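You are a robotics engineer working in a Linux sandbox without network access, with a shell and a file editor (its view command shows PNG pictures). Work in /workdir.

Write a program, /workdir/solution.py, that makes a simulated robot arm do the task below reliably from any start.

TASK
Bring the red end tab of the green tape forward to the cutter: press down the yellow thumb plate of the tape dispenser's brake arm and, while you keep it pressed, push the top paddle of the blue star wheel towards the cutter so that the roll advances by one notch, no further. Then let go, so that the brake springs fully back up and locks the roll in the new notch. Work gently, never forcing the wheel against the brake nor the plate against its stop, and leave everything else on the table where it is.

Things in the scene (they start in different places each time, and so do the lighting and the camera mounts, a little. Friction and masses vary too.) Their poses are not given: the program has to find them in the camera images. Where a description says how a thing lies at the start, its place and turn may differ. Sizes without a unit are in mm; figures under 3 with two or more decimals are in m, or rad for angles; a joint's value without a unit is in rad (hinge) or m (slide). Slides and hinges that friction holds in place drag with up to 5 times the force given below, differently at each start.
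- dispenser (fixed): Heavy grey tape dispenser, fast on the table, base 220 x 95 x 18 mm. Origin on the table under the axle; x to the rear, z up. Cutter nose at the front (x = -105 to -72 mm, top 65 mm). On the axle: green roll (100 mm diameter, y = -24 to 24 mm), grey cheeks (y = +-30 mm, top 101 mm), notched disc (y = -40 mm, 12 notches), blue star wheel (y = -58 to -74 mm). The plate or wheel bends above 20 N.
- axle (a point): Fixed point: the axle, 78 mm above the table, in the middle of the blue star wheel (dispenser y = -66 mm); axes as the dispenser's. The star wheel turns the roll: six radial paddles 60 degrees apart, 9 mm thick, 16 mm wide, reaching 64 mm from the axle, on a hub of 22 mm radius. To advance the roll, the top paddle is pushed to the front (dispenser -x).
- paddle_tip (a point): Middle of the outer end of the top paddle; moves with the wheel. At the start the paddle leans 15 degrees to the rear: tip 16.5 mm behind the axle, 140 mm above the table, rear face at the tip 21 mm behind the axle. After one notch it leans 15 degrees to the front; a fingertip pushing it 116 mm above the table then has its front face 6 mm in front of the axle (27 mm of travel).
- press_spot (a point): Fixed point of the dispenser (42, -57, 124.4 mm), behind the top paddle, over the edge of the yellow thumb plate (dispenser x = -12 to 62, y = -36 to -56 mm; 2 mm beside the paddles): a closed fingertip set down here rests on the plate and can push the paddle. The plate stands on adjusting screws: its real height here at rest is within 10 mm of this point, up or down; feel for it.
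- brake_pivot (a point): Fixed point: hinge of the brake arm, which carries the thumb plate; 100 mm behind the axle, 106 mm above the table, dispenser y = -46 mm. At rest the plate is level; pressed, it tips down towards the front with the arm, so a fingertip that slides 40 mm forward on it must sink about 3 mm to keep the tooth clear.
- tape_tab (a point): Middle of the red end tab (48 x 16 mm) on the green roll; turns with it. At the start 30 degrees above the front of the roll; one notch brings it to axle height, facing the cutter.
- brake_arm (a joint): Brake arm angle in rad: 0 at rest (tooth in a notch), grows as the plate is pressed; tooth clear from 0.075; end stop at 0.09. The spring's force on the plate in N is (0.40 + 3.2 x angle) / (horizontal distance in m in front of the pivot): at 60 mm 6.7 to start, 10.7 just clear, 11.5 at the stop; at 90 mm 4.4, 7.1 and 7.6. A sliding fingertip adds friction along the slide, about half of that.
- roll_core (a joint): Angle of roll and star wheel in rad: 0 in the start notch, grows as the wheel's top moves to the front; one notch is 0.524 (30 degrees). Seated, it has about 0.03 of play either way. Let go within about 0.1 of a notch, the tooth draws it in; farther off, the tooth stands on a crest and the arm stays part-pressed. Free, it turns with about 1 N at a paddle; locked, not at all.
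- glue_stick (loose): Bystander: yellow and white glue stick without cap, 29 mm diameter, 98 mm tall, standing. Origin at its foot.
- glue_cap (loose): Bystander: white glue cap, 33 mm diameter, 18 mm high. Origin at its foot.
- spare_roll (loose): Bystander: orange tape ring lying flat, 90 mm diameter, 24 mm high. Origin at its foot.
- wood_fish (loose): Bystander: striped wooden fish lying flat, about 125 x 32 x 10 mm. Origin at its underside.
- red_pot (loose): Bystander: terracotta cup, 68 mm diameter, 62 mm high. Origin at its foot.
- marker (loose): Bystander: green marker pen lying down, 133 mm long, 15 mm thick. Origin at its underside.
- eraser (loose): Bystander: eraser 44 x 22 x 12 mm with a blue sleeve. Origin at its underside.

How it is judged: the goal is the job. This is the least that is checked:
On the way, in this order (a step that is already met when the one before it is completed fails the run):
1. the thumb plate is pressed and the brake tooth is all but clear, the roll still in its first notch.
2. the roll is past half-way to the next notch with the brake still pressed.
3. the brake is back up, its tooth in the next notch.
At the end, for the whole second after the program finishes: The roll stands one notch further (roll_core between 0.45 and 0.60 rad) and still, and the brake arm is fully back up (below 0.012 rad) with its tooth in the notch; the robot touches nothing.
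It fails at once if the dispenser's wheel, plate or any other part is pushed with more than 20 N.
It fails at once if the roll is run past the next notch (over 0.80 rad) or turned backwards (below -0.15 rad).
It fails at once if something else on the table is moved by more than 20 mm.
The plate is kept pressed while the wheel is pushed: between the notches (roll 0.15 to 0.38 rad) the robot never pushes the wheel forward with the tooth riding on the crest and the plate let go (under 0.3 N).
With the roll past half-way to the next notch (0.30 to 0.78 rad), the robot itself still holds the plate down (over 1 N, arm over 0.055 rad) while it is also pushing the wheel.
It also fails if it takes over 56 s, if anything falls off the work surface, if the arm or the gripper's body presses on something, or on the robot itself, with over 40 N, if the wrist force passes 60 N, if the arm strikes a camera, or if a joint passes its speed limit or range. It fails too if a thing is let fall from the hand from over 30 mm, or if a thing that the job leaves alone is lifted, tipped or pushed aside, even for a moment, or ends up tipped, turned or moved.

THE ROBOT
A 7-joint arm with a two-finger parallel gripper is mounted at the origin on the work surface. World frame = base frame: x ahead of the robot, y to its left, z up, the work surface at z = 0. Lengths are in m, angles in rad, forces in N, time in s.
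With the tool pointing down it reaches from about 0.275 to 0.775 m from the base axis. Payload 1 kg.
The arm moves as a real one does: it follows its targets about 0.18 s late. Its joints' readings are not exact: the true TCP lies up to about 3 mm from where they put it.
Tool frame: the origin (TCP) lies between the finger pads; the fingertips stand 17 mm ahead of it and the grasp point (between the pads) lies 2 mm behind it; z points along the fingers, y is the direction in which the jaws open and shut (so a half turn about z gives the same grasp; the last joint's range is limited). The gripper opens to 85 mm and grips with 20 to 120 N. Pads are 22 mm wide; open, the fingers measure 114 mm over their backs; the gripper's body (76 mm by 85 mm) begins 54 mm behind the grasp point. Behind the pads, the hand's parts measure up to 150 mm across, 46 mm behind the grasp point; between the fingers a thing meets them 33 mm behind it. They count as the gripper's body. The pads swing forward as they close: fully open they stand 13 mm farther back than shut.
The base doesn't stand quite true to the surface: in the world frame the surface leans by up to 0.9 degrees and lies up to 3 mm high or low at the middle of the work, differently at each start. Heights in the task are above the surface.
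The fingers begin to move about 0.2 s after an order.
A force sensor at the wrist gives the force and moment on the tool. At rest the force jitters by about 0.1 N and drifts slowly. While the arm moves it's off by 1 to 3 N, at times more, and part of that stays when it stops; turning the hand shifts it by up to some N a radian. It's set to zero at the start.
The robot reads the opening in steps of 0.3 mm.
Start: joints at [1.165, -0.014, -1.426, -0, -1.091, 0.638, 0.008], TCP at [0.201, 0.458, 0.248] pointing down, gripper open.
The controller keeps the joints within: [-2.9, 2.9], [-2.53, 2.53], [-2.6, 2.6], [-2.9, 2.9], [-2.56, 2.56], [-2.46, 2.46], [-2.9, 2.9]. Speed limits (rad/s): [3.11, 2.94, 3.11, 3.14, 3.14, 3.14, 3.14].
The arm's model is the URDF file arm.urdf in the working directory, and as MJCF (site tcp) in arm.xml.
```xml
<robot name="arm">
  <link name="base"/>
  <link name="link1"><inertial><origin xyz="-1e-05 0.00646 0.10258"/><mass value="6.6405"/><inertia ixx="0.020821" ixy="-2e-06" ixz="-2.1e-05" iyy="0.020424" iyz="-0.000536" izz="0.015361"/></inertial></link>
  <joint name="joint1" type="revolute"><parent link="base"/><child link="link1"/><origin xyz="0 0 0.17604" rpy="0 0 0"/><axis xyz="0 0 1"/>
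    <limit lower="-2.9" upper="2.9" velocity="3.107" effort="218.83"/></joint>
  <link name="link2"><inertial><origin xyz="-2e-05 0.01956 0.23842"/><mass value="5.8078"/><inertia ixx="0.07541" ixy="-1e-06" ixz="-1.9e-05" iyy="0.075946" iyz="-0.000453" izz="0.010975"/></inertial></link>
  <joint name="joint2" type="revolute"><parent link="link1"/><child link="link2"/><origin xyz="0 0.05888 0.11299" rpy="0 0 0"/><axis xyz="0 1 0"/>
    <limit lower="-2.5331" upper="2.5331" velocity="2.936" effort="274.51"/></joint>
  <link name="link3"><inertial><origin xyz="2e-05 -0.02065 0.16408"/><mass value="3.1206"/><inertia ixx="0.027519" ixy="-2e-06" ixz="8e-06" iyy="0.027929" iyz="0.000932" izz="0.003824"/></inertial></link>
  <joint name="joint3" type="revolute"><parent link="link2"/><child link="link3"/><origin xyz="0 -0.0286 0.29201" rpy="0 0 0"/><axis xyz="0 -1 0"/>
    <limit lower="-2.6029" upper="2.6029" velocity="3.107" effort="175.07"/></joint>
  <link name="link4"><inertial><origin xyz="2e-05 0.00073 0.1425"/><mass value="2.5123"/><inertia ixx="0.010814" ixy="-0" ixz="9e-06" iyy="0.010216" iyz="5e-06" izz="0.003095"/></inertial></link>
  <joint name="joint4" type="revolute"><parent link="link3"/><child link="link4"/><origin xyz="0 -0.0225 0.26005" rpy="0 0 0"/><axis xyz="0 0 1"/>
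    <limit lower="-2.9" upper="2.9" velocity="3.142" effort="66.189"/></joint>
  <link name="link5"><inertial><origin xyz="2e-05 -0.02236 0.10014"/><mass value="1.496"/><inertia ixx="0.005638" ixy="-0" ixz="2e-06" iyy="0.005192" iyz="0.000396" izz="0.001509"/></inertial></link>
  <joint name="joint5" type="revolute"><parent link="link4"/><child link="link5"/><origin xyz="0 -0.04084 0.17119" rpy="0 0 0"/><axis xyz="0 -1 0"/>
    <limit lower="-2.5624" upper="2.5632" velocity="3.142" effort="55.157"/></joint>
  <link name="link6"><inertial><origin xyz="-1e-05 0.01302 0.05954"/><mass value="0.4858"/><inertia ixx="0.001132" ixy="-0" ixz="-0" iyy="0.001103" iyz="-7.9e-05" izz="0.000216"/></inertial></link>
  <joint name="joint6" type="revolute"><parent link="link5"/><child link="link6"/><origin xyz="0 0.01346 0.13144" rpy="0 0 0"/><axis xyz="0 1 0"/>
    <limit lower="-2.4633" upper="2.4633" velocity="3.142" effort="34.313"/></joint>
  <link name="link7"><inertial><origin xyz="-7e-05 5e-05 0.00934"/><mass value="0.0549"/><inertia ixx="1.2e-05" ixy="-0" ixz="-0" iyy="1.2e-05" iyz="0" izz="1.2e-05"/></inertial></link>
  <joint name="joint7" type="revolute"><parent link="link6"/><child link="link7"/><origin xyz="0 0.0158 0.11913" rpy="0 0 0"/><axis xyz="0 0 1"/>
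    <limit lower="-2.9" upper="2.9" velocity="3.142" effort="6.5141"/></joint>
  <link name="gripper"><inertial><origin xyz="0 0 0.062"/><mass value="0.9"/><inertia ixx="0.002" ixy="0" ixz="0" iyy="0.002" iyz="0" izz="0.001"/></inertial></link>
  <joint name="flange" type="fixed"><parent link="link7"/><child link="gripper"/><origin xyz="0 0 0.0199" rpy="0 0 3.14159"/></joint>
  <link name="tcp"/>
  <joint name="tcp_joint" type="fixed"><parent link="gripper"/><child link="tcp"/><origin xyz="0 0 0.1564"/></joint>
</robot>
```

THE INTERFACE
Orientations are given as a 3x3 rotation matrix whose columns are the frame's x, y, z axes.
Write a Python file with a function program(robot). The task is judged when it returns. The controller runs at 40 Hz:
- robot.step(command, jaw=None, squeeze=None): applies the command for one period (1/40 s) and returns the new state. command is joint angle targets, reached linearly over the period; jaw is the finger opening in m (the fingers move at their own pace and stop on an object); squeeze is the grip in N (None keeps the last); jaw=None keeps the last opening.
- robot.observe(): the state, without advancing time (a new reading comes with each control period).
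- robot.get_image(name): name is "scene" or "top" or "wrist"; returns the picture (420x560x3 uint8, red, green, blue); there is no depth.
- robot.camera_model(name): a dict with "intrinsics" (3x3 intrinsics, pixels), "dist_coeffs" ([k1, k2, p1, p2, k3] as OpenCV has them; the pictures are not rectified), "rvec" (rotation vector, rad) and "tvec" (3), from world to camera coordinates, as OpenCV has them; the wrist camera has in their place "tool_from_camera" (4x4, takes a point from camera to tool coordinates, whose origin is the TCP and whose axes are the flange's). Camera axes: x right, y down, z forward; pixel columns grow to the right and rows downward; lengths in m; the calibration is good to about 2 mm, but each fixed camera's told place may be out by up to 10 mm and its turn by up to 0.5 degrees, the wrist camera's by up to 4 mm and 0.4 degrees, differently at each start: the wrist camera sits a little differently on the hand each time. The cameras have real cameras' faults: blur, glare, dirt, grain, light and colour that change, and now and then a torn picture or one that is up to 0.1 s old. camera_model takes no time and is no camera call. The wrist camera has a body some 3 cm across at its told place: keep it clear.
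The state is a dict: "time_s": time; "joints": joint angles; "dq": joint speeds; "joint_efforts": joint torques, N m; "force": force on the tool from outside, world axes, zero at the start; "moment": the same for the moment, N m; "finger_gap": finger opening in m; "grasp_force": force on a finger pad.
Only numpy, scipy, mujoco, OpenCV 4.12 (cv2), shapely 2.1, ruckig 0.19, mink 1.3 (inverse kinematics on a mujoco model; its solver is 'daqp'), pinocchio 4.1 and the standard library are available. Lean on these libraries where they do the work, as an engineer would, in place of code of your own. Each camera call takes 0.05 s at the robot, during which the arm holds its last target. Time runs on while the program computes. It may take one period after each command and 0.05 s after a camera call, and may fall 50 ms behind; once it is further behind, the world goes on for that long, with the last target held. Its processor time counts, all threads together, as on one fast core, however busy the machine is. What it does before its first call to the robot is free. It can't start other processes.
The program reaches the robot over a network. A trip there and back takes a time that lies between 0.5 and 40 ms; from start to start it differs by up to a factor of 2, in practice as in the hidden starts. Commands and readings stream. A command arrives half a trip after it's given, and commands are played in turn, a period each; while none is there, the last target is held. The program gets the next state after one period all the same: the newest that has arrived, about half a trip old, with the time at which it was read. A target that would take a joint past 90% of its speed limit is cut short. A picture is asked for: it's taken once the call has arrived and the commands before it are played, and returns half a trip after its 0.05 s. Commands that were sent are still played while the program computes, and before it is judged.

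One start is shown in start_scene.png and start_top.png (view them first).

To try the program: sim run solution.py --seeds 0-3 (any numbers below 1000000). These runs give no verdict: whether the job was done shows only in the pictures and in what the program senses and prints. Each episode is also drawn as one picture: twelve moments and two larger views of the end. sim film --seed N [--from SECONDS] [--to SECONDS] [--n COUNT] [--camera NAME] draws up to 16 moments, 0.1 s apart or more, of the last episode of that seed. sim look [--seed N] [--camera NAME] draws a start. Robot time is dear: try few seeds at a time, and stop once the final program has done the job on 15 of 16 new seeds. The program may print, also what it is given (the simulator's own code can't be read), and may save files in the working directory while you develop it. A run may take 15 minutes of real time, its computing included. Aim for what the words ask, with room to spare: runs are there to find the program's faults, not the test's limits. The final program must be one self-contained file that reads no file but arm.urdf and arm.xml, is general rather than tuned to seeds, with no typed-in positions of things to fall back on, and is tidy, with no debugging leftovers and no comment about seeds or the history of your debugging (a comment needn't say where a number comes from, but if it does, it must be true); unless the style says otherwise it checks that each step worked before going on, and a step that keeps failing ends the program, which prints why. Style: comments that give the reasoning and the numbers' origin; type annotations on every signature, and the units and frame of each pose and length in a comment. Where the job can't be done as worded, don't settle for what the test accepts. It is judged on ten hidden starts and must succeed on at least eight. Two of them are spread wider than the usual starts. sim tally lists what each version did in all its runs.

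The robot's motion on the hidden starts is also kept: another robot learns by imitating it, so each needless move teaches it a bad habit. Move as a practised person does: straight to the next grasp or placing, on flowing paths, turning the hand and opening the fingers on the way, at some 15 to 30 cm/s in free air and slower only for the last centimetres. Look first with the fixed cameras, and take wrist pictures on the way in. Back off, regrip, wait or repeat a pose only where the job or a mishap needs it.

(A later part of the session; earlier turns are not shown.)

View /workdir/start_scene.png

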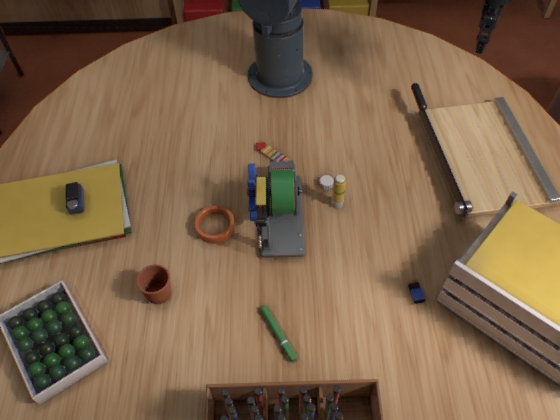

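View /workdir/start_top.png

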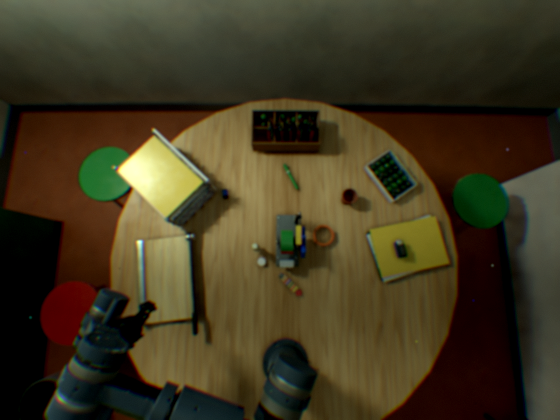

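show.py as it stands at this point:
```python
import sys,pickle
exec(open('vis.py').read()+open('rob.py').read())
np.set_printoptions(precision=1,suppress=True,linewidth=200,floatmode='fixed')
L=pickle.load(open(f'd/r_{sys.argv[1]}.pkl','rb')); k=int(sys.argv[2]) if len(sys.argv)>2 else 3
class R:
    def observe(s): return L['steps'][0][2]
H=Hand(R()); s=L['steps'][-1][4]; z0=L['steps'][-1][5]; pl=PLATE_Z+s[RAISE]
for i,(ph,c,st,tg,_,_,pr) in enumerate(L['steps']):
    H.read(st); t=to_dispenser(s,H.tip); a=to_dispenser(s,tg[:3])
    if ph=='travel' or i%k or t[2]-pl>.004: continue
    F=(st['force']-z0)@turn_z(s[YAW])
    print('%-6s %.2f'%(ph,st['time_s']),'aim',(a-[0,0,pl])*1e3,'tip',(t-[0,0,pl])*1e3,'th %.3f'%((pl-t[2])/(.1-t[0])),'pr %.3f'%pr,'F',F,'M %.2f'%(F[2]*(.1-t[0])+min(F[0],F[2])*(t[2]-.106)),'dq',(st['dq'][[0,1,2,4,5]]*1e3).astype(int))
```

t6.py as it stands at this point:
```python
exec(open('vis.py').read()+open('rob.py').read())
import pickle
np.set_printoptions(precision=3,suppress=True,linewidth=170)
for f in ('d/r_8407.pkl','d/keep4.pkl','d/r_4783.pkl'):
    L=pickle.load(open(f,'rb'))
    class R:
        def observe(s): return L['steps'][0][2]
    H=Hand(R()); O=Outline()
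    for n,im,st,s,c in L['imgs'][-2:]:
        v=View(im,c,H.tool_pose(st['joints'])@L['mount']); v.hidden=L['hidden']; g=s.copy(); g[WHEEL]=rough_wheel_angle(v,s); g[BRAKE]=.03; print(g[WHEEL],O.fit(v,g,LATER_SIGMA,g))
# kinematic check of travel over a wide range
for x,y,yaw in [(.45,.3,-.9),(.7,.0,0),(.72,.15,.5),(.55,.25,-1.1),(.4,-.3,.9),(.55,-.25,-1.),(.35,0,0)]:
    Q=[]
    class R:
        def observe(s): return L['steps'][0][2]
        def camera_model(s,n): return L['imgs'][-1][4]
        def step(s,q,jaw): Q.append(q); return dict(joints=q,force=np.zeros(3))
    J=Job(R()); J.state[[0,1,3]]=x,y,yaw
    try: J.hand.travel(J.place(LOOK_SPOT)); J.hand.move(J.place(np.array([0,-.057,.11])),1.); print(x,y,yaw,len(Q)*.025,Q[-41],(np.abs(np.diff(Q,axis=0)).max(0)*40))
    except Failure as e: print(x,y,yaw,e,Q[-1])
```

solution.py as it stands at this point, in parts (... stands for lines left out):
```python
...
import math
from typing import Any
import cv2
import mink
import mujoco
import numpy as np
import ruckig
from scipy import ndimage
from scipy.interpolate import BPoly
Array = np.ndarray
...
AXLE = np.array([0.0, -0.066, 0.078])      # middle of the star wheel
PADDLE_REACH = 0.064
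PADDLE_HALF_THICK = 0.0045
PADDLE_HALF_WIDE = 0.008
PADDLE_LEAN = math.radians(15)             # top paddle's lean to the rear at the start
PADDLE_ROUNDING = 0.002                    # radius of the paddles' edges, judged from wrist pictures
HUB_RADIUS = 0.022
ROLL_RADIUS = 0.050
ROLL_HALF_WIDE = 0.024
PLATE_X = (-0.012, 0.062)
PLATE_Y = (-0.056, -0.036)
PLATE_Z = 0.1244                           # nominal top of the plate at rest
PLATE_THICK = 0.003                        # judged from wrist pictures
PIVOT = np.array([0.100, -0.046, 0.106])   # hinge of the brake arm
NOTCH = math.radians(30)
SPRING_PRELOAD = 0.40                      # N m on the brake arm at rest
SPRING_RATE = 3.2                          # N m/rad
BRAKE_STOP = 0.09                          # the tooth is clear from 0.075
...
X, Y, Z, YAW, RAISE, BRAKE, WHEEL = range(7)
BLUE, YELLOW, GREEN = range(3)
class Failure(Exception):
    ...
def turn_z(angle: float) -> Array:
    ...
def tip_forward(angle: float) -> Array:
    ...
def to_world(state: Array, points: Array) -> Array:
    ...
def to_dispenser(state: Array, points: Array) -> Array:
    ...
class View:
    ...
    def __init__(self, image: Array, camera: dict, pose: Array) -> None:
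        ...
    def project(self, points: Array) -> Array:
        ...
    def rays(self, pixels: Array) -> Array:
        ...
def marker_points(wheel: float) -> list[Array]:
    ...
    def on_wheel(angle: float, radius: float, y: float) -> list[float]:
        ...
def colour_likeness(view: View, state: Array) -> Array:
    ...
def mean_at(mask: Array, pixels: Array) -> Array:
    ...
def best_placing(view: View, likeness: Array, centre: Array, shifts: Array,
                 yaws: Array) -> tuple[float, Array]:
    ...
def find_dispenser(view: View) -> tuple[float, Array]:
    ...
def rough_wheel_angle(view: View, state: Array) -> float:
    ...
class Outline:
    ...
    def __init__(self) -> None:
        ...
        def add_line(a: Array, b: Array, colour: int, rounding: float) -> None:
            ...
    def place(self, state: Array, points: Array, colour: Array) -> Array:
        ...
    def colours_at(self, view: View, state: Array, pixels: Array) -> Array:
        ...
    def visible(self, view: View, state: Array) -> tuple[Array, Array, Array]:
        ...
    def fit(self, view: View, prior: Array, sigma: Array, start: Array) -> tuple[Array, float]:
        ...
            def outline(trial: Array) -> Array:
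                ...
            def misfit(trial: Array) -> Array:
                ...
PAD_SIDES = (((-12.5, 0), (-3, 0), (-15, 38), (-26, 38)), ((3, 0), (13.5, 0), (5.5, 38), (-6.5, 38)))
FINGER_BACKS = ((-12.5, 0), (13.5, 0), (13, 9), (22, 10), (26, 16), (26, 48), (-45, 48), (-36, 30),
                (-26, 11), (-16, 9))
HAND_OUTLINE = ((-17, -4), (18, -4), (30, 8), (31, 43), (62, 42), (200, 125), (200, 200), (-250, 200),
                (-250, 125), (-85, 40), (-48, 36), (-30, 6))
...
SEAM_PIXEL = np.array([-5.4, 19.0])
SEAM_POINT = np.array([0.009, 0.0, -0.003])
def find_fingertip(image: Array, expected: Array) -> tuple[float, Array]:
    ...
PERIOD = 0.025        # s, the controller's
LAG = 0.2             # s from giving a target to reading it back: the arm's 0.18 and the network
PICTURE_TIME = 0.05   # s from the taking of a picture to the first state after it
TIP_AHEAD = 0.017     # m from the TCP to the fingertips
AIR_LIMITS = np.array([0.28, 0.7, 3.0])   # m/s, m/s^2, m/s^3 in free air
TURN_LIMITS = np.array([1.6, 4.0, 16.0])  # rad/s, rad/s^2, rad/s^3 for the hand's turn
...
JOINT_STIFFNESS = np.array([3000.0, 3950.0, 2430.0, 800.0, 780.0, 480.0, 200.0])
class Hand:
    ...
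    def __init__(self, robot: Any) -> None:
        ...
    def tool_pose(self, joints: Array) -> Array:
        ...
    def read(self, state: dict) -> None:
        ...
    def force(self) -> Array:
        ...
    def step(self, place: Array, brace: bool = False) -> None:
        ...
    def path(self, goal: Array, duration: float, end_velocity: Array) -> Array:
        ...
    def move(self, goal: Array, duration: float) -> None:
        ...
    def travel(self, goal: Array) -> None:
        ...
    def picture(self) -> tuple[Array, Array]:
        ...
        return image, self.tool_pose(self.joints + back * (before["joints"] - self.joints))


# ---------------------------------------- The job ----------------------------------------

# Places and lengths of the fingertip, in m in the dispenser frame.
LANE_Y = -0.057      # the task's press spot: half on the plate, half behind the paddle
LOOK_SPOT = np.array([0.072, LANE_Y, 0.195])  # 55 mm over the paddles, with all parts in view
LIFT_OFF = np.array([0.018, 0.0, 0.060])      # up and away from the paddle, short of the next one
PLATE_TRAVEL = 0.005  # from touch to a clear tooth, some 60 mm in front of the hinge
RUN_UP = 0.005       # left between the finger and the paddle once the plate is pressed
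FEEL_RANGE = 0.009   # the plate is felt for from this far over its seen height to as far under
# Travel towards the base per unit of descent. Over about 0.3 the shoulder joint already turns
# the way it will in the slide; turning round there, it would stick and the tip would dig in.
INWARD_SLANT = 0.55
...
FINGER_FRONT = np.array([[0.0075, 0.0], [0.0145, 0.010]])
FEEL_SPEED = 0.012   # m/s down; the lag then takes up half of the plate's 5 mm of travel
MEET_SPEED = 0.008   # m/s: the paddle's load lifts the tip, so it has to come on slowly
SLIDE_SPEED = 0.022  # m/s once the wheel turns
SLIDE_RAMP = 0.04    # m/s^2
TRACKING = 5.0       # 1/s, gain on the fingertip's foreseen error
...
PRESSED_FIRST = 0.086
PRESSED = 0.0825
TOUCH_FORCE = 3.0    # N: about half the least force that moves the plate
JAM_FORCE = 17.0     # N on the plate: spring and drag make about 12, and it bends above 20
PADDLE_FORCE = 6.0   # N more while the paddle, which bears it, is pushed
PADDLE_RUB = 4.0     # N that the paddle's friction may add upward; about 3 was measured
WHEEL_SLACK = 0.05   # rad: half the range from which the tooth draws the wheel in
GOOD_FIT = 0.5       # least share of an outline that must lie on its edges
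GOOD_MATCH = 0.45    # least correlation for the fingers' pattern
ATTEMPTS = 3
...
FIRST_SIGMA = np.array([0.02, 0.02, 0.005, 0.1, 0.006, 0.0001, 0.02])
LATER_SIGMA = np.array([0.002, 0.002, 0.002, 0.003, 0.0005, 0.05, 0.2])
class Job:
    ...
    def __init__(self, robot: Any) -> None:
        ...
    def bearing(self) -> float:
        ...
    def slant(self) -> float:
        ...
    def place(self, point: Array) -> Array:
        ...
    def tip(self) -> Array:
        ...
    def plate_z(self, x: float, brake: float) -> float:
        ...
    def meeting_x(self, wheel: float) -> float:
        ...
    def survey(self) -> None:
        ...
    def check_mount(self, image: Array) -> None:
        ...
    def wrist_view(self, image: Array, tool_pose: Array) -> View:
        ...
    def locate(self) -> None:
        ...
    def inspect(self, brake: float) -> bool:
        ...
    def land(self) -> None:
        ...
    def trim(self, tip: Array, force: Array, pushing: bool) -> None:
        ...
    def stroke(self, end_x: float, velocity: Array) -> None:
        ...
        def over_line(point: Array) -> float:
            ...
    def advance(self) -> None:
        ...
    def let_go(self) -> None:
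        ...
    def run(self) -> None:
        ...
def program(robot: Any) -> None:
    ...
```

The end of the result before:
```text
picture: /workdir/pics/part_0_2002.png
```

```bash
cd /workdir; cat vis.py rob.py dbg.py > dev.py; sim run dev.py --seeds 2002 > o.txt; grep -v drawn o.txt; n=$(grep -o 'r_[0-9]*' o.txt | cut -c3-); python3 show.py $n 4 | cut -c1-118; python3 - <<E
import pickle,numpy as np
L=pickle.load(open('d/r_$n.pkl','rb')); t=np.array([s[2]['time_s'] for s in L['steps']]); print(t[0],[(L['steps'][i+1][0],t[i].round(2),d.round(3)) for i,d in enumerate(np.diff(t)) if d>.03])
E
```

View /workdir/pics/part_0_2002.png

```text
seed 2002: ran (10.61 s)
  peaks (forces smoothed over 0.04 s; joint_speed as a share of its limit): {'wrist_N': 17.0, 'joint_speed': 0.34}
  printed:
    coarse 0.85
    finger 0.7 [-6.3059 -2.9588]
    fit [ 0.5358  0.1288  0.0014 -0.6293 -0.0078 -0.     -0.0042] 0.95 d [13.  -2.4  1.4] w0 0.00
    touch dz 0.2 [ 0.0449 -0.057   0.1165]
    end 0.0087 [ 0.0093 -0.0571  0.1091] deeper -0.0003
    fit [ 0.5363  0.1287  0.0029 -0.629  -0.0078  0.0874  0.5097] 0.69 d [ 0.5 -0.2  1.3] w0 0.47
    fit [ 0.536   0.1285  0.0025 -0.6279 -0.0076  0.0065  0.5225] 0.9 d [ 0.2 -0.3  0.9] w0 0.53
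    Done: wheel seen at 0.522 rad, brake at 0.007 rad.
    d/r_7155.pkl
1 run
land   4.42 aim [ 47.3 -57.0   3.4] tip [ 48.6 -57.2   4.0] th -0.077 pr 0.000 F [-0.2 -0.4  0.1] M 0.00 dq [ 10  -2 -
land   4.53 aim [ 46.4 -57.0   2.2] tip [ 47.5 -57.4   2.0] th -0.039 pr 0.000 F [0.1 0.1 0.0] M 0.00 dq [ 10   0 -35 
land   4.62 aim [ 45.5 -57.0   1.0] tip [ 46.5 -57.5   0.8] th -0.014 pr 0.000 F [ 0.2 -0.2 -0.0] M -0.00 dq [ 14 -20 
land   4.72 aim [ 44.5 -57.0  -0.2] tip [ 45.8 -57.3   0.5] th -0.008 pr 0.000 F [-0.1 -0.0 -0.1] M -0.01 dq [ 12 -26 
land   4.83 aim [ 43.6 -57.0  -1.4] tip [ 45.1 -57.1   0.1] th -0.002 pr 0.000 F [0.1 0.0 0.3] M 0.02 dq [ 10 -21 -38 
stroke 4.92 aim [ 42.7 -57.0  -2.6] tip [ 44.8 -56.9  -0.2] th 0.003 pr 0.000 F [ 3.9 -3.0  5.3] M 0.34 dq [  5 -20 -2
stroke 5.03 aim [ 41.8 -57.0  -3.8] tip [ 44.3 -56.6  -0.8] th 0.014 pr 0.000 F [ 5.0 -2.8  6.5] M 0.41 dq [ 16 -14 -3
stroke 5.12 aim [ 41.2 -57.1  -4.6] tip [ 43.6 -56.4  -1.8] th 0.031 pr 0.000 F [ 6.3 -2.6  7.5] M 0.48 dq [ 11 -10 -3
stroke 5.22 aim [ 40.7 -57.3  -5.1] tip [ 43.0 -56.2  -2.6] th 0.045 pr 0.000 F [ 7.2 -2.0  8.3] M 0.53 dq [  6  -8 -2
stroke 5.33 aim [ 40.2 -57.4  -5.5] tip [ 42.4 -56.2  -3.2] th 0.055 pr 0.000 F [ 7.6 -1.3  8.9] M 0.57 dq [  5 -12 -2
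stroke 5.42 aim [ 39.7 -57.5  -5.8] tip [ 41.9 -56.1  -3.6] th 0.062 pr 0.000 F [ 8.0 -0.6  9.1] M 0.59 dq [  5 -11 -2
stroke 5.53 aim [ 39.2 -57.6  -6.1] tip [ 41.4 -56.2  -3.9] th 0.067 pr 0.000 F [8.0 0.3 9.4] M 0.60 dq [  5 -10 -18  
stroke 5.62 aim [ 38.7 -57.7  -6.3] tip [ 40.9 -56.3  -4.2] th 0.071 pr 0.000 F [8.0 0.9 9.6] M 0.62 dq [  7 -13 -20  
stroke 5.72 aim [ 38.2 -57.8  -6.5] tip [ 40.4 -56.4  -4.4] th 0.074 pr 0.000 F [7.8 1.3 9.5] M 0.61 dq [  9  -8 -17  
stroke 5.83 aim [ 37.7 -57.9  -6.7] tip [ 39.9 -56.5  -4.6] th 0.077 pr 0.000 F [7.7 1.3 9.6] M 0.62 dq [  5 -13 -19  
stroke 5.92 aim [ 37.2 -57.9  -6.8] tip [ 39.4 -56.6  -4.8] th 0.079 pr 0.000 F [8.2 1.6 9.8] M 0.64 dq [  6 -10 -16  
stroke 6.03 aim [ 36.4 -58.0  -6.9] tip [ 38.8 -56.8  -5.0] th 0.082 pr 0.000 F [8.2 1.3 9.7] M 0.64 dq [  8 -14 -18  
stroke 6.12 aim [ 35.6 -58.0  -7.0] tip [ 38.1 -56.9  -5.1] th 0.083 pr 0.000 F [8.3 1.0 9.8] M 0.65 dq [  7 -17 -25  
stroke 6.22 aim [ 34.8 -58.0  -7.1] tip [ 37.3 -57.0  -5.3] th 0.084 pr 0.000 F [ 8.1  0.9 10.0] M 0.67 dq [  8 -18 -2
stroke 6.33 aim [ 34.0 -58.0  -7.1] tip [ 36.5 -57.0  -5.4] th 0.085 pr 0.000 F [ 9.4 -0.0 10.0] M 0.69 dq [  9 -18 -2
stroke 6.42 aim [ 33.2 -58.0  -7.2] tip [ 36.0 -57.0  -5.3] th 0.083 pr 0.000 F [10.8 -0.8 10.8] M 0.75 dq [ 10 -19 -1
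stroke 6.53 aim [ 32.4 -58.0  -7.4] tip [ 35.3 -56.9  -5.2] th 0.080 pr 0.000 F [11.3 -1.3 12.2] M 0.85 dq [ 10 -18 -1
stroke 6.62 aim [ 31.6 -58.0  -7.6] tip [ 34.5 -56.9  -5.1] th 0.078 pr 0.000 F [11.1 -1.4 12.3] M 0.87 dq [ 12 -17 -2
stroke 6.72 aim [ 30.5 -58.0  -7.8] tip [ 33.7 -56.9  -5.3] th 0.079 pr 0.000 F [11.1 -1.0 12.2] M 0.87 dq [ 11 -18 -2
stroke 6.83 aim [ 29.1 -58.0  -8.0] tip [ 32.7 -56.8  -5.5] th 0.082 pr 0.000 F [11.0 -0.7 12.3] M 0.88 dq [ 13 -22 -2
stroke 6.92 aim [ 27.2 -58.1  -8.2] tip [ 31.5 -56.8  -5.8] th 0.084 pr 0.000 F [11.0 -0.2 12.2] M 0.89 dq [ 18 -30 -3
stroke 7.03 aim [ 25.0 -58.1  -8.3] tip [ 29.9 -56.8  -6.0] th 0.085 pr 0.000 F [10.7 -0.0 12.1] M 0.90 dq [ 23 -39 -4
stroke 7.12 aim [ 22.8 -58.1  -8.4] tip [ 27.9 -56.8  -6.2] th 0.086 pr 0.000 F [10.2  0.5 11.8] M 0.89 dq [ 25 -52 -5
stroke 7.22 aim [ 20.6 -58.1  -8.6] tip [ 25.7 -56.9  -6.4] th 0.087 pr 0.000 F [ 9.7  0.9 11.4] M 0.89 dq [ 28 -50 -5
stroke 7.33 aim [ 18.4 -58.1  -8.7] tip [ 23.5 -57.0  -6.6] th 0.087 pr 0.000 F [ 9.7  0.8 11.0] M 0.88 dq [ 28 -52 -6
stroke 7.42 aim [ 16.2 -58.1  -8.8] tip [ 21.2 -57.1  -6.8] th 0.087 pr 0.000 F [ 9.1  0.2 10.7] M 0.88 dq [ 29 -47 -5
stroke 7.53 aim [ 14.0 -58.1  -8.9] tip [ 19.0 -57.2  -7.0] th 0.087 pr 0.000 F [ 9.0 -0.0 10.3] M 0.87 dq [ 32 -51 -5
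stroke 7.62 aim [ 11.8 -58.1  -9.0] tip [ 16.9 -57.1  -7.0] th 0.085 pr 0.000 F [10.0 -1.2 11.2] M 0.97 dq [ 26 -53 -5
stroke 7.72 aim [ 10.3 -58.0  -9.1] tip [ 14.7 -57.1  -7.0] th 0.083 pr 0.000 F [ 9.9 -1.2 11.7] M 1.03 dq [ 29 -50 -5
stroke 7.83 aim [  9.4 -58.0  -9.2] tip [ 12.7 -57.1  -7.1] th 0.082 pr 0.000 F [ 9.4 -1.4 11.5] M 1.03 dq [ 25 -35 -4
stroke 7.92 aim [  9.0 -58.0  -9.3] tip [ 11.3 -57.1  -7.3] th 0.082 pr 0.000 F [ 9.1 -1.5 11.4] M 1.04 dq [ 17 -21 -2
stroke 8.03 aim [  8.6 -58.0  -9.3] tip [ 10.5 -57.0  -7.4] th 0.083 pr -0.000 F [ 9.0 -1.6 11.6] M 1.07 dq [  8 -15 -
stroke 8.12 aim [  8.2 -58.0  -9.3] tip [ 10.0 -57.1  -7.5] th 0.083 pr -0.000 F [ 9.0 -1.5 11.4] M 1.05 dq [  7 -11 -
stroke 8.22 aim [  7.8 -58.0  -9.3] tip [  9.6 -57.0  -7.5] th 0.083 pr -0.000 F [ 8.9 -1.7 11.4] M 1.06 dq [  8  -9 -
let_go 8.38 aim [  7.5 -58.0  -9.3] tip [  9.0 -57.0  -7.6] th 0.083 pr -0.000 F [ 8.8 -1.8 11.0] M 1.03 dq [ 5 -7 -9 
let_go 8.48 aim [  7.9 -58.0  -8.0] tip [  8.8 -57.0  -7.6] th 0.083 pr -0.000 F [ 8.5 -2.5 10.4] M 0.97 dq [ 0 -3 -6 
let_go 8.58 aim [  9.5 -57.9  -3.0] tip [  8.8 -57.0  -7.5] th 0.082 pr -0.000 F [ 8.1 -2.7  8.2] M 0.77 dq [0 0 0 0 0
let_go 8.68 aim [ 12.4 -57.8   6.3] tip [  8.8 -57.0  -7.2] th 0.078 pr -0.000 F [ 8.4 -0.6  4.7] M 0.45 dq [ 0 -7 17 
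let_go 8.78 aim [ 16.2 -57.6  18.3] tip [  8.6 -57.2  -3.0] th 0.032 pr -0.000 F [4.0 1.6 4.2] M 0.41 dq [ -9 -11 134 
0.075 [('land', np.float64(3.02), np.float64(0.075)), ('let_go', np.float64(8.3), np.float64(0.083))]
```

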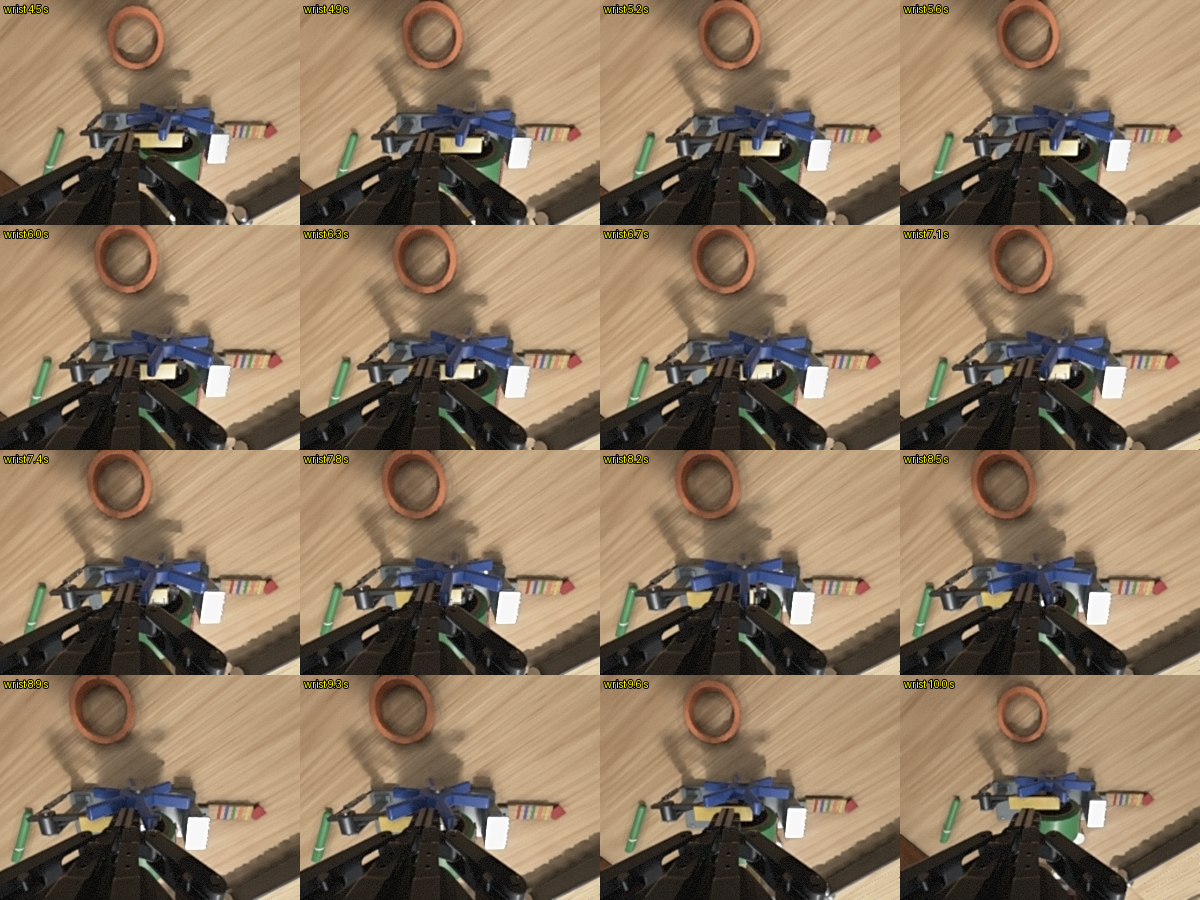

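```bash
cd /workdir; python3 - <<'E'
s=open('rob.py').read()
a="LOOK_SPOT = np.array([0.072, LANE_Y, 0.195])  # 55 mm over the paddles, with all parts in view"
assert a in s
s=s.replace(a,"LOOK_SPOT = np.array([0.085, LANE_Y, 0.195])  # on the landing's slant, 55 mm over the paddles")
open('rob.py','w').write(s)
E
python3 t6.py | tail -7; cat vis.py rob.py > solution.py; sim run solution.py --seeds 3001-3004 | grep -v drawn
```

```text
0.45 0.3 -0.9 3.975 [ 0.415 -0.003 -1.488  0.    -1.091  0.566  2.619] [0.374 0.182 0.303 0.    0.    0.324 1.252]
0.7 0.0 0 4.625 [-0.068  0.892 -0.571  0.    -0.191  1.487  1.503] [0.588 0.857 1.131 0.    0.324 0.496 0.722]
0.72 0.15 0.5 the dispenser is out of the arm's reach [ 0.186  1.323  0.094  0.    -0.213  1.699  1.204]
0.55 0.25 -1.1 4.05 [ 0.276  0.196 -1.277  0.    -1.091  0.577  2.635] [0.44  0.329 0.277 0.    0.    0.317 1.242]
0.4 -0.3 0.9 4.65 [-0.489  0.222 -1.248  0.    -1.091  0.58   0.182] [0.78  0.685 0.611 0.    0.    0.314 0.283]
0.55 -0.25 -1.0 5.0 [-0.566  0.528 -0.877  0.    -1.091  0.645  2.005] [0.767 0.773 0.824 0.    0.    0.413 0.881]
0.35 0 0 3.875 [-0.122 -0.215 -1.686  0.    -1.091  0.579  1.449] [0.752 0.554 0.717 0.    0.    0.225 0.835]
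seed 3001: ran (10.77 s, 0.06 s of it while the program computed)
  peaks (forces smoothed over 0.04 s; joint_speed as a share of its limit): {'wrist_N': 15.63, 'joint_speed': 0.33}
  printed:
    Done: wheel seen at 0.517 rad, brake at -0.005 rad.
seed 3002: ran (11.23 s)
  peaks (forces smoothed over 0.04 s; joint_speed as a share of its limit): {'wrist_N': 14.89, 'joint_speed': 0.24}
  printed:
    Done: wheel seen at 0.532 rad, brake at 0.013 rad.
seed 3003: ran (10.47 s, 0.11 s of it while the program computed)
  peaks (forces smoothed over 0.04 s; joint_speed as a share of its limit): {'wrist_N': 13.46, 'joint_speed': 0.33}
  printed:
    Done: wheel seen at 0.519 rad, brake at -0.003 rad.
seed 3004: ran (10.81 s)
  peaks (forces smoothed over 0.04 s; joint_speed as a share of its limit): {'wrist_N': 16.7, 'joint_speed': 0.24}
  printed:
    Done: wheel seen at 0.530 rad, brake at 0.017 rad.
4 run
```

```bash
cd /workdir; sim run solution.py --seeds 3005-3010 | grep -v drawn
```

```text
seed 3005: ran (11.19 s)
  peaks (forces smoothed over 0.04 s; joint_speed as a share of its limit): {'wrist_N': 15.96, 'joint_speed': 0.23}
  printed:
    Done: wheel seen at 0.517 rad, brake at 0.006 rad.
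seed 3006: ran (11.07 s, 0.06 s of it while the program computed)
  peaks (forces smoothed over 0.04 s; joint_speed as a share of its limit): {'wrist_N': 16.06, 'joint_speed': 0.23}
  printed:
    Done: wheel seen at 0.526 rad, brake at 0.003 rad.
seed 3007: ran (11.12 s, 0.21 s of it while the program computed)
  peaks (forces smoothed over 0.04 s; joint_speed as a share of its limit): {'wrist_N': 13.67, 'joint_speed': 0.24}
  printed:
    Done: wheel seen at 0.523 rad, brake at -0.015 rad.
seed 3008: ran (10.97 s, 0.18 s of it while the program computed)
  peaks (forces smoothed over 0.04 s; joint_speed as a share of its limit): {'wrist_N': 16.74, 'joint_speed': 0.29}
  printed:
    Done: wheel seen at 0.522 rad, brake at -0.008 rad.
seed 3009: ran (10.73 s)
  peaks (forces smoothed over 0.04 s; joint_speed as a share of its limit): {'wrist_N': 15.97, 'joint_speed': 0.28}
  printed:
    Done: wheel seen at 0.517 rad, brake at 0.007 rad.
seed 3010: ran (11.07 s)
  peaks (forces smoothed over 0.04 s; joint_speed as a share of its limit): {'wrist_N': 15.53, 'joint_speed': 0.21}
  printed:
    Done: wheel seen at 0.517 rad, brake at -0.007 rad.
6 run
```

```bash
cd /workdir; sim run solution.py --seeds 3011-3016 | grep -v drawn; python3 - <<'E'
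import glob,cv2,numpy as np
w=[];d=[]
for s in range(3001,3017):
    im=cv2.imread(sorted(glob.glob(f'pics/film_*_{s}.png'))[-1]); w.append(cv2.resize(im[840:1020,140:440],None,fx=1.33,fy=1.33))
    d.append(np.hstack([im[50:225,60:260],im[500:675,960:1160]]))
g=lambda L:np.vstack([np.hstack(L[i:i+4]) for i in range(0,16,4)])
cv2.imwrite('m.png',g(w)); cv2.imwrite('m2.png',g(d))
E
sim tally | tail -20
```

View /workdir/m.png

View /workdir/m2.png

```text
seed 3011: ran (11.57 s, 0.44 s of it while the program computed)
  peaks (forces smoothed over 0.04 s; joint_speed as a share of its limit): {'wrist_N': 14.82, 'joint_speed': 0.23}
  printed:
    Done: wheel seen at 0.533 rad, brake at 0.015 rad.
seed 3012: ran (11.44 s, 0.63 s of it while the program computed)
  peaks (forces smoothed over 0.04 s; joint_speed as a share of its limit): {'wrist_N': 14.48, 'joint_speed': 0.26}
  printed:
    Done: wheel seen at 0.519 rad, brake at 0.006 rad.
seed 3013: ran (11.2 s, 0.23 s of it while the program computed)
  peaks (forces smoothed over 0.04 s; joint_speed as a share of its limit): {'wrist_N': 15.95, 'joint_speed': 0.3}
  printed:
    Done: wheel seen at 0.511 rad, brake at -0.008 rad.
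seed 3014: ran (11.48 s, 0.69 s of it while the program computed)
  peaks (forces smoothed over 0.04 s; joint_speed as a share of its limit): {'wrist_N': 14.26, 'joint_speed': 0.2}
  printed:
    Done: wheel seen at 0.516 rad, brake at 0.002 rad.
seed 3015: ran (10.81 s)
  peaks (forces smoothed over 0.04 s; joint_speed as a share of its limit): {'wrist_N': 14.34, 'joint_speed': 0.23}
  printed:
    Done: wheel seen at 0.528 rad, brake at 0.004 rad.
seed 3016: ran (10.61 s)
  peaks (forces smoothed over 0.04 s; joint_speed as a share of its limit): {'wrist_N': 12.46, 'joint_speed': 0.2}
  printed:
    Done: wheel seen at 0.520 rad, brake at -0.009 rad.
6 run
versions 1-2: 6 runs
version 3, p2.py: 2 runs, on seeds 3-4; peak wrist force 20 N, highest fall 0 mm, largest shift of a thing to be left alone 0 mm
version 4, dev.py: 2 runs, on seeds 3-4; peak wrist force 16 N, highest fall 0 mm, largest shift of a thing to be left alone 0 mm
version 5, exp.py: 1 runs, on seeds 4; peak wrist force 12 N, highest fall 0 mm, largest shift of a thing to be left alone 0 mm
version 6, dev.py: 4 runs, on seeds 104,106,118,138; peak wrist force 15 N, highest fall 0 mm, largest shift of a thing to be left alone 0 mm
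version 7, dev.py: 2 runs, on seeds 104,118; peak wrist force 15 N, highest fall 0 mm, largest shift of a thing to be left alone 0 mm
version 8, dev.py: 4 runs, on seeds 5-7,118; peak wrist force 15 N, highest fall 0 mm, largest shift of a thing to be left alone 0 mm
version 9, exp.py: 3 runs, on seeds 5-7; peak wrist force 14 N, highest fall 0 mm, largest shift of a thing to be left alone 0 mm
version 10, exp.py: 1 runs, on seeds 1; peak wrist force 16 N, highest fall 0 mm, largest shift of a thing to be left alone 0 mm
version 11, exp2.py: 1 runs, on seeds 0; peak wrist force 14 N, highest fall 0 mm, largest shift of a thing to be left alone 0 mm
version 12, solution.py: 4 runs, on seeds 2001-2004; peak wrist force 17 N, highest fall 0 mm, largest shift of a thing to be left alone 0 mm
version 13, dev.py: 1 runs, on seeds 2002; peak wrist force 17 N, highest fall 0 mm, largest shift of a thing to be left alone 0 mm
version 14, solution.py as it stands: 16 runs, on seeds 3001-3016; peak wrist force 17 N, highest fall 0 mm, largest shift of a thing to be left alone 0 mm
```

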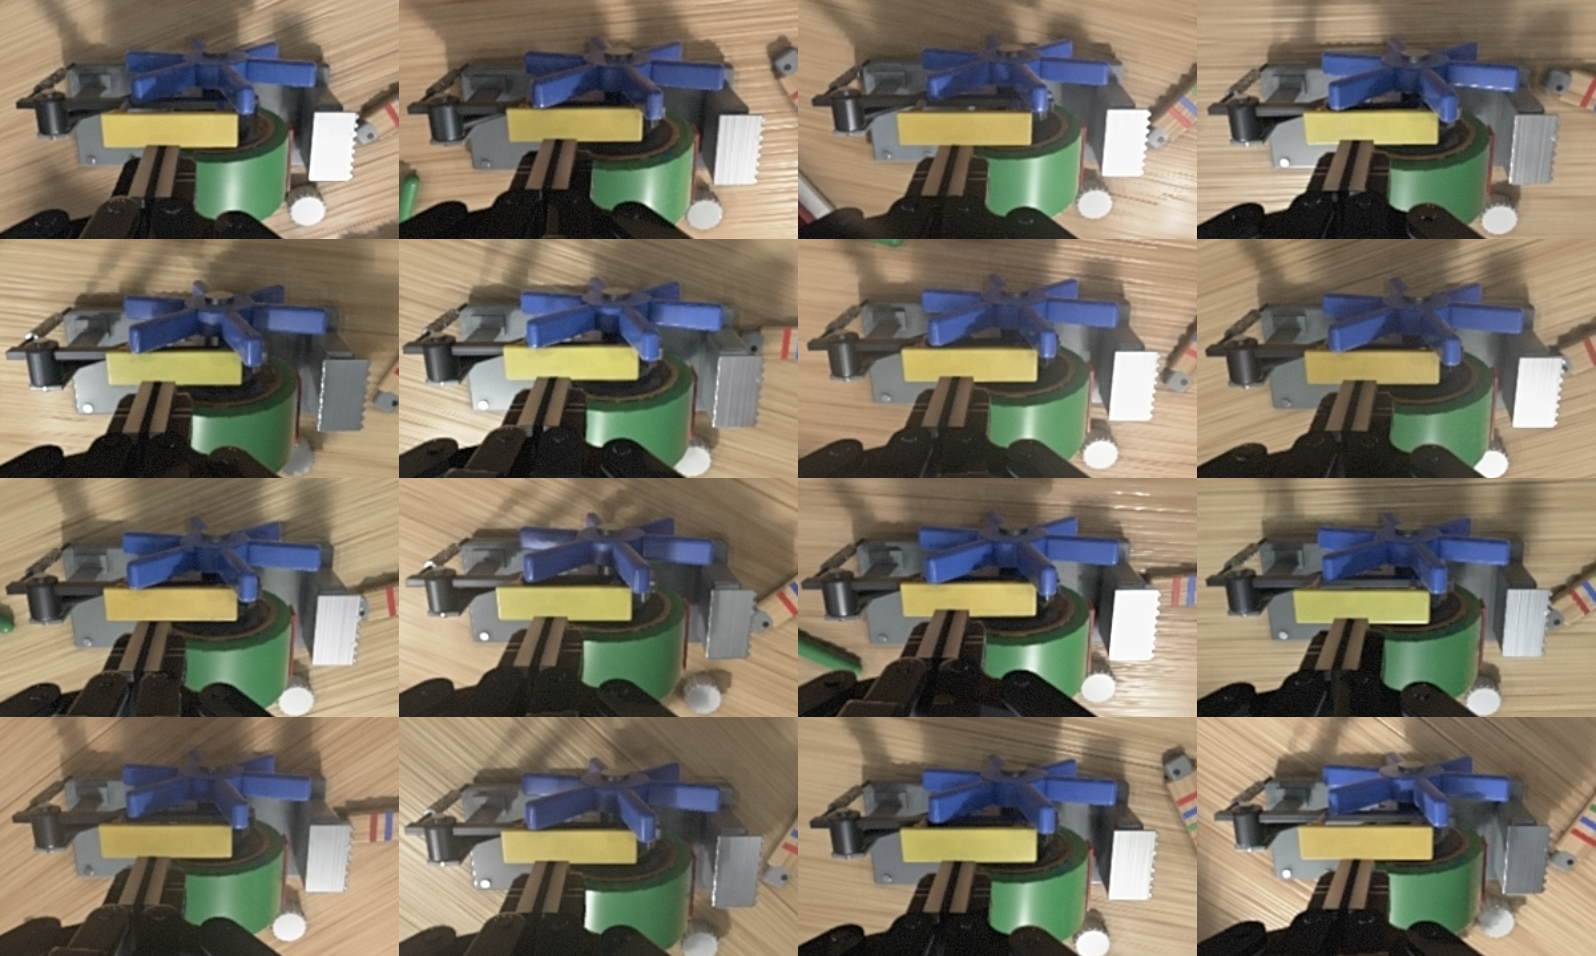

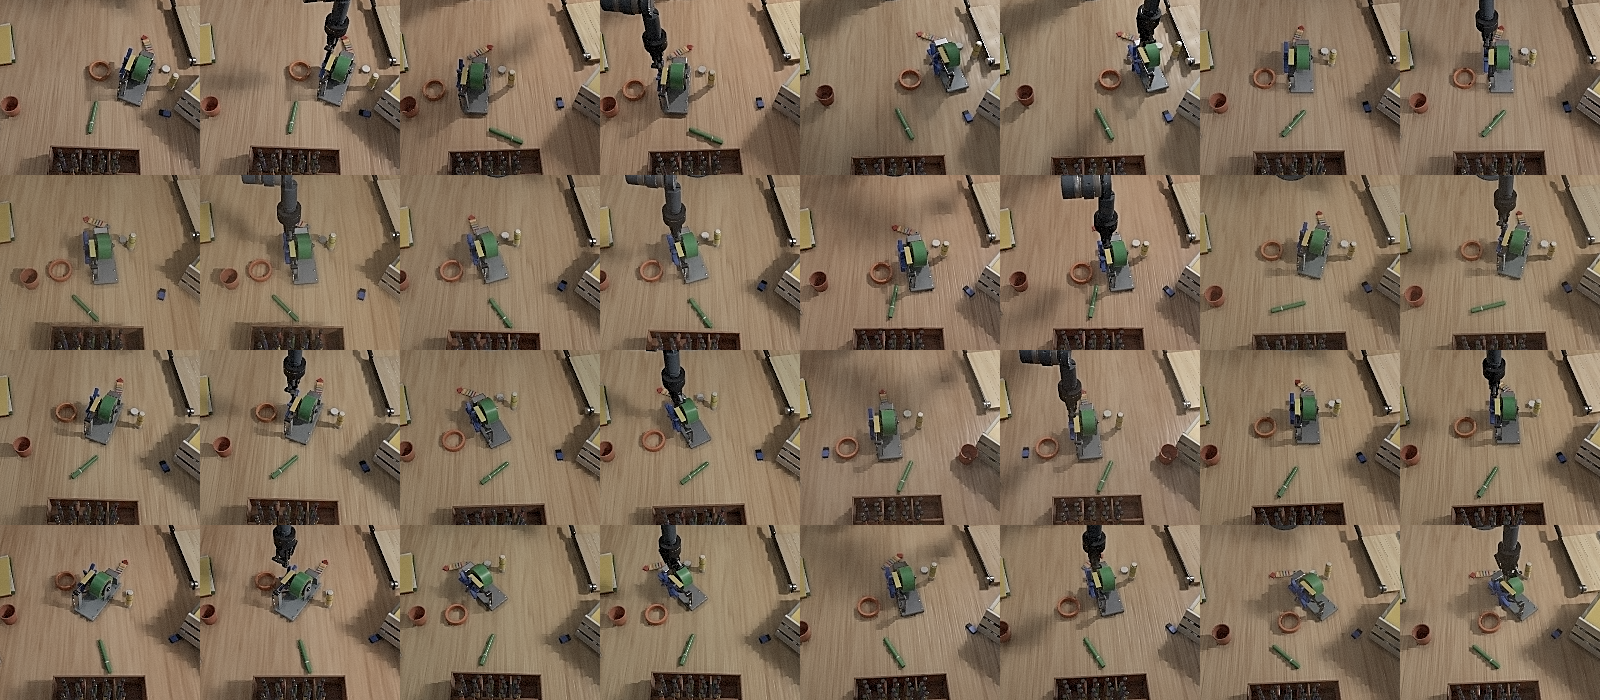

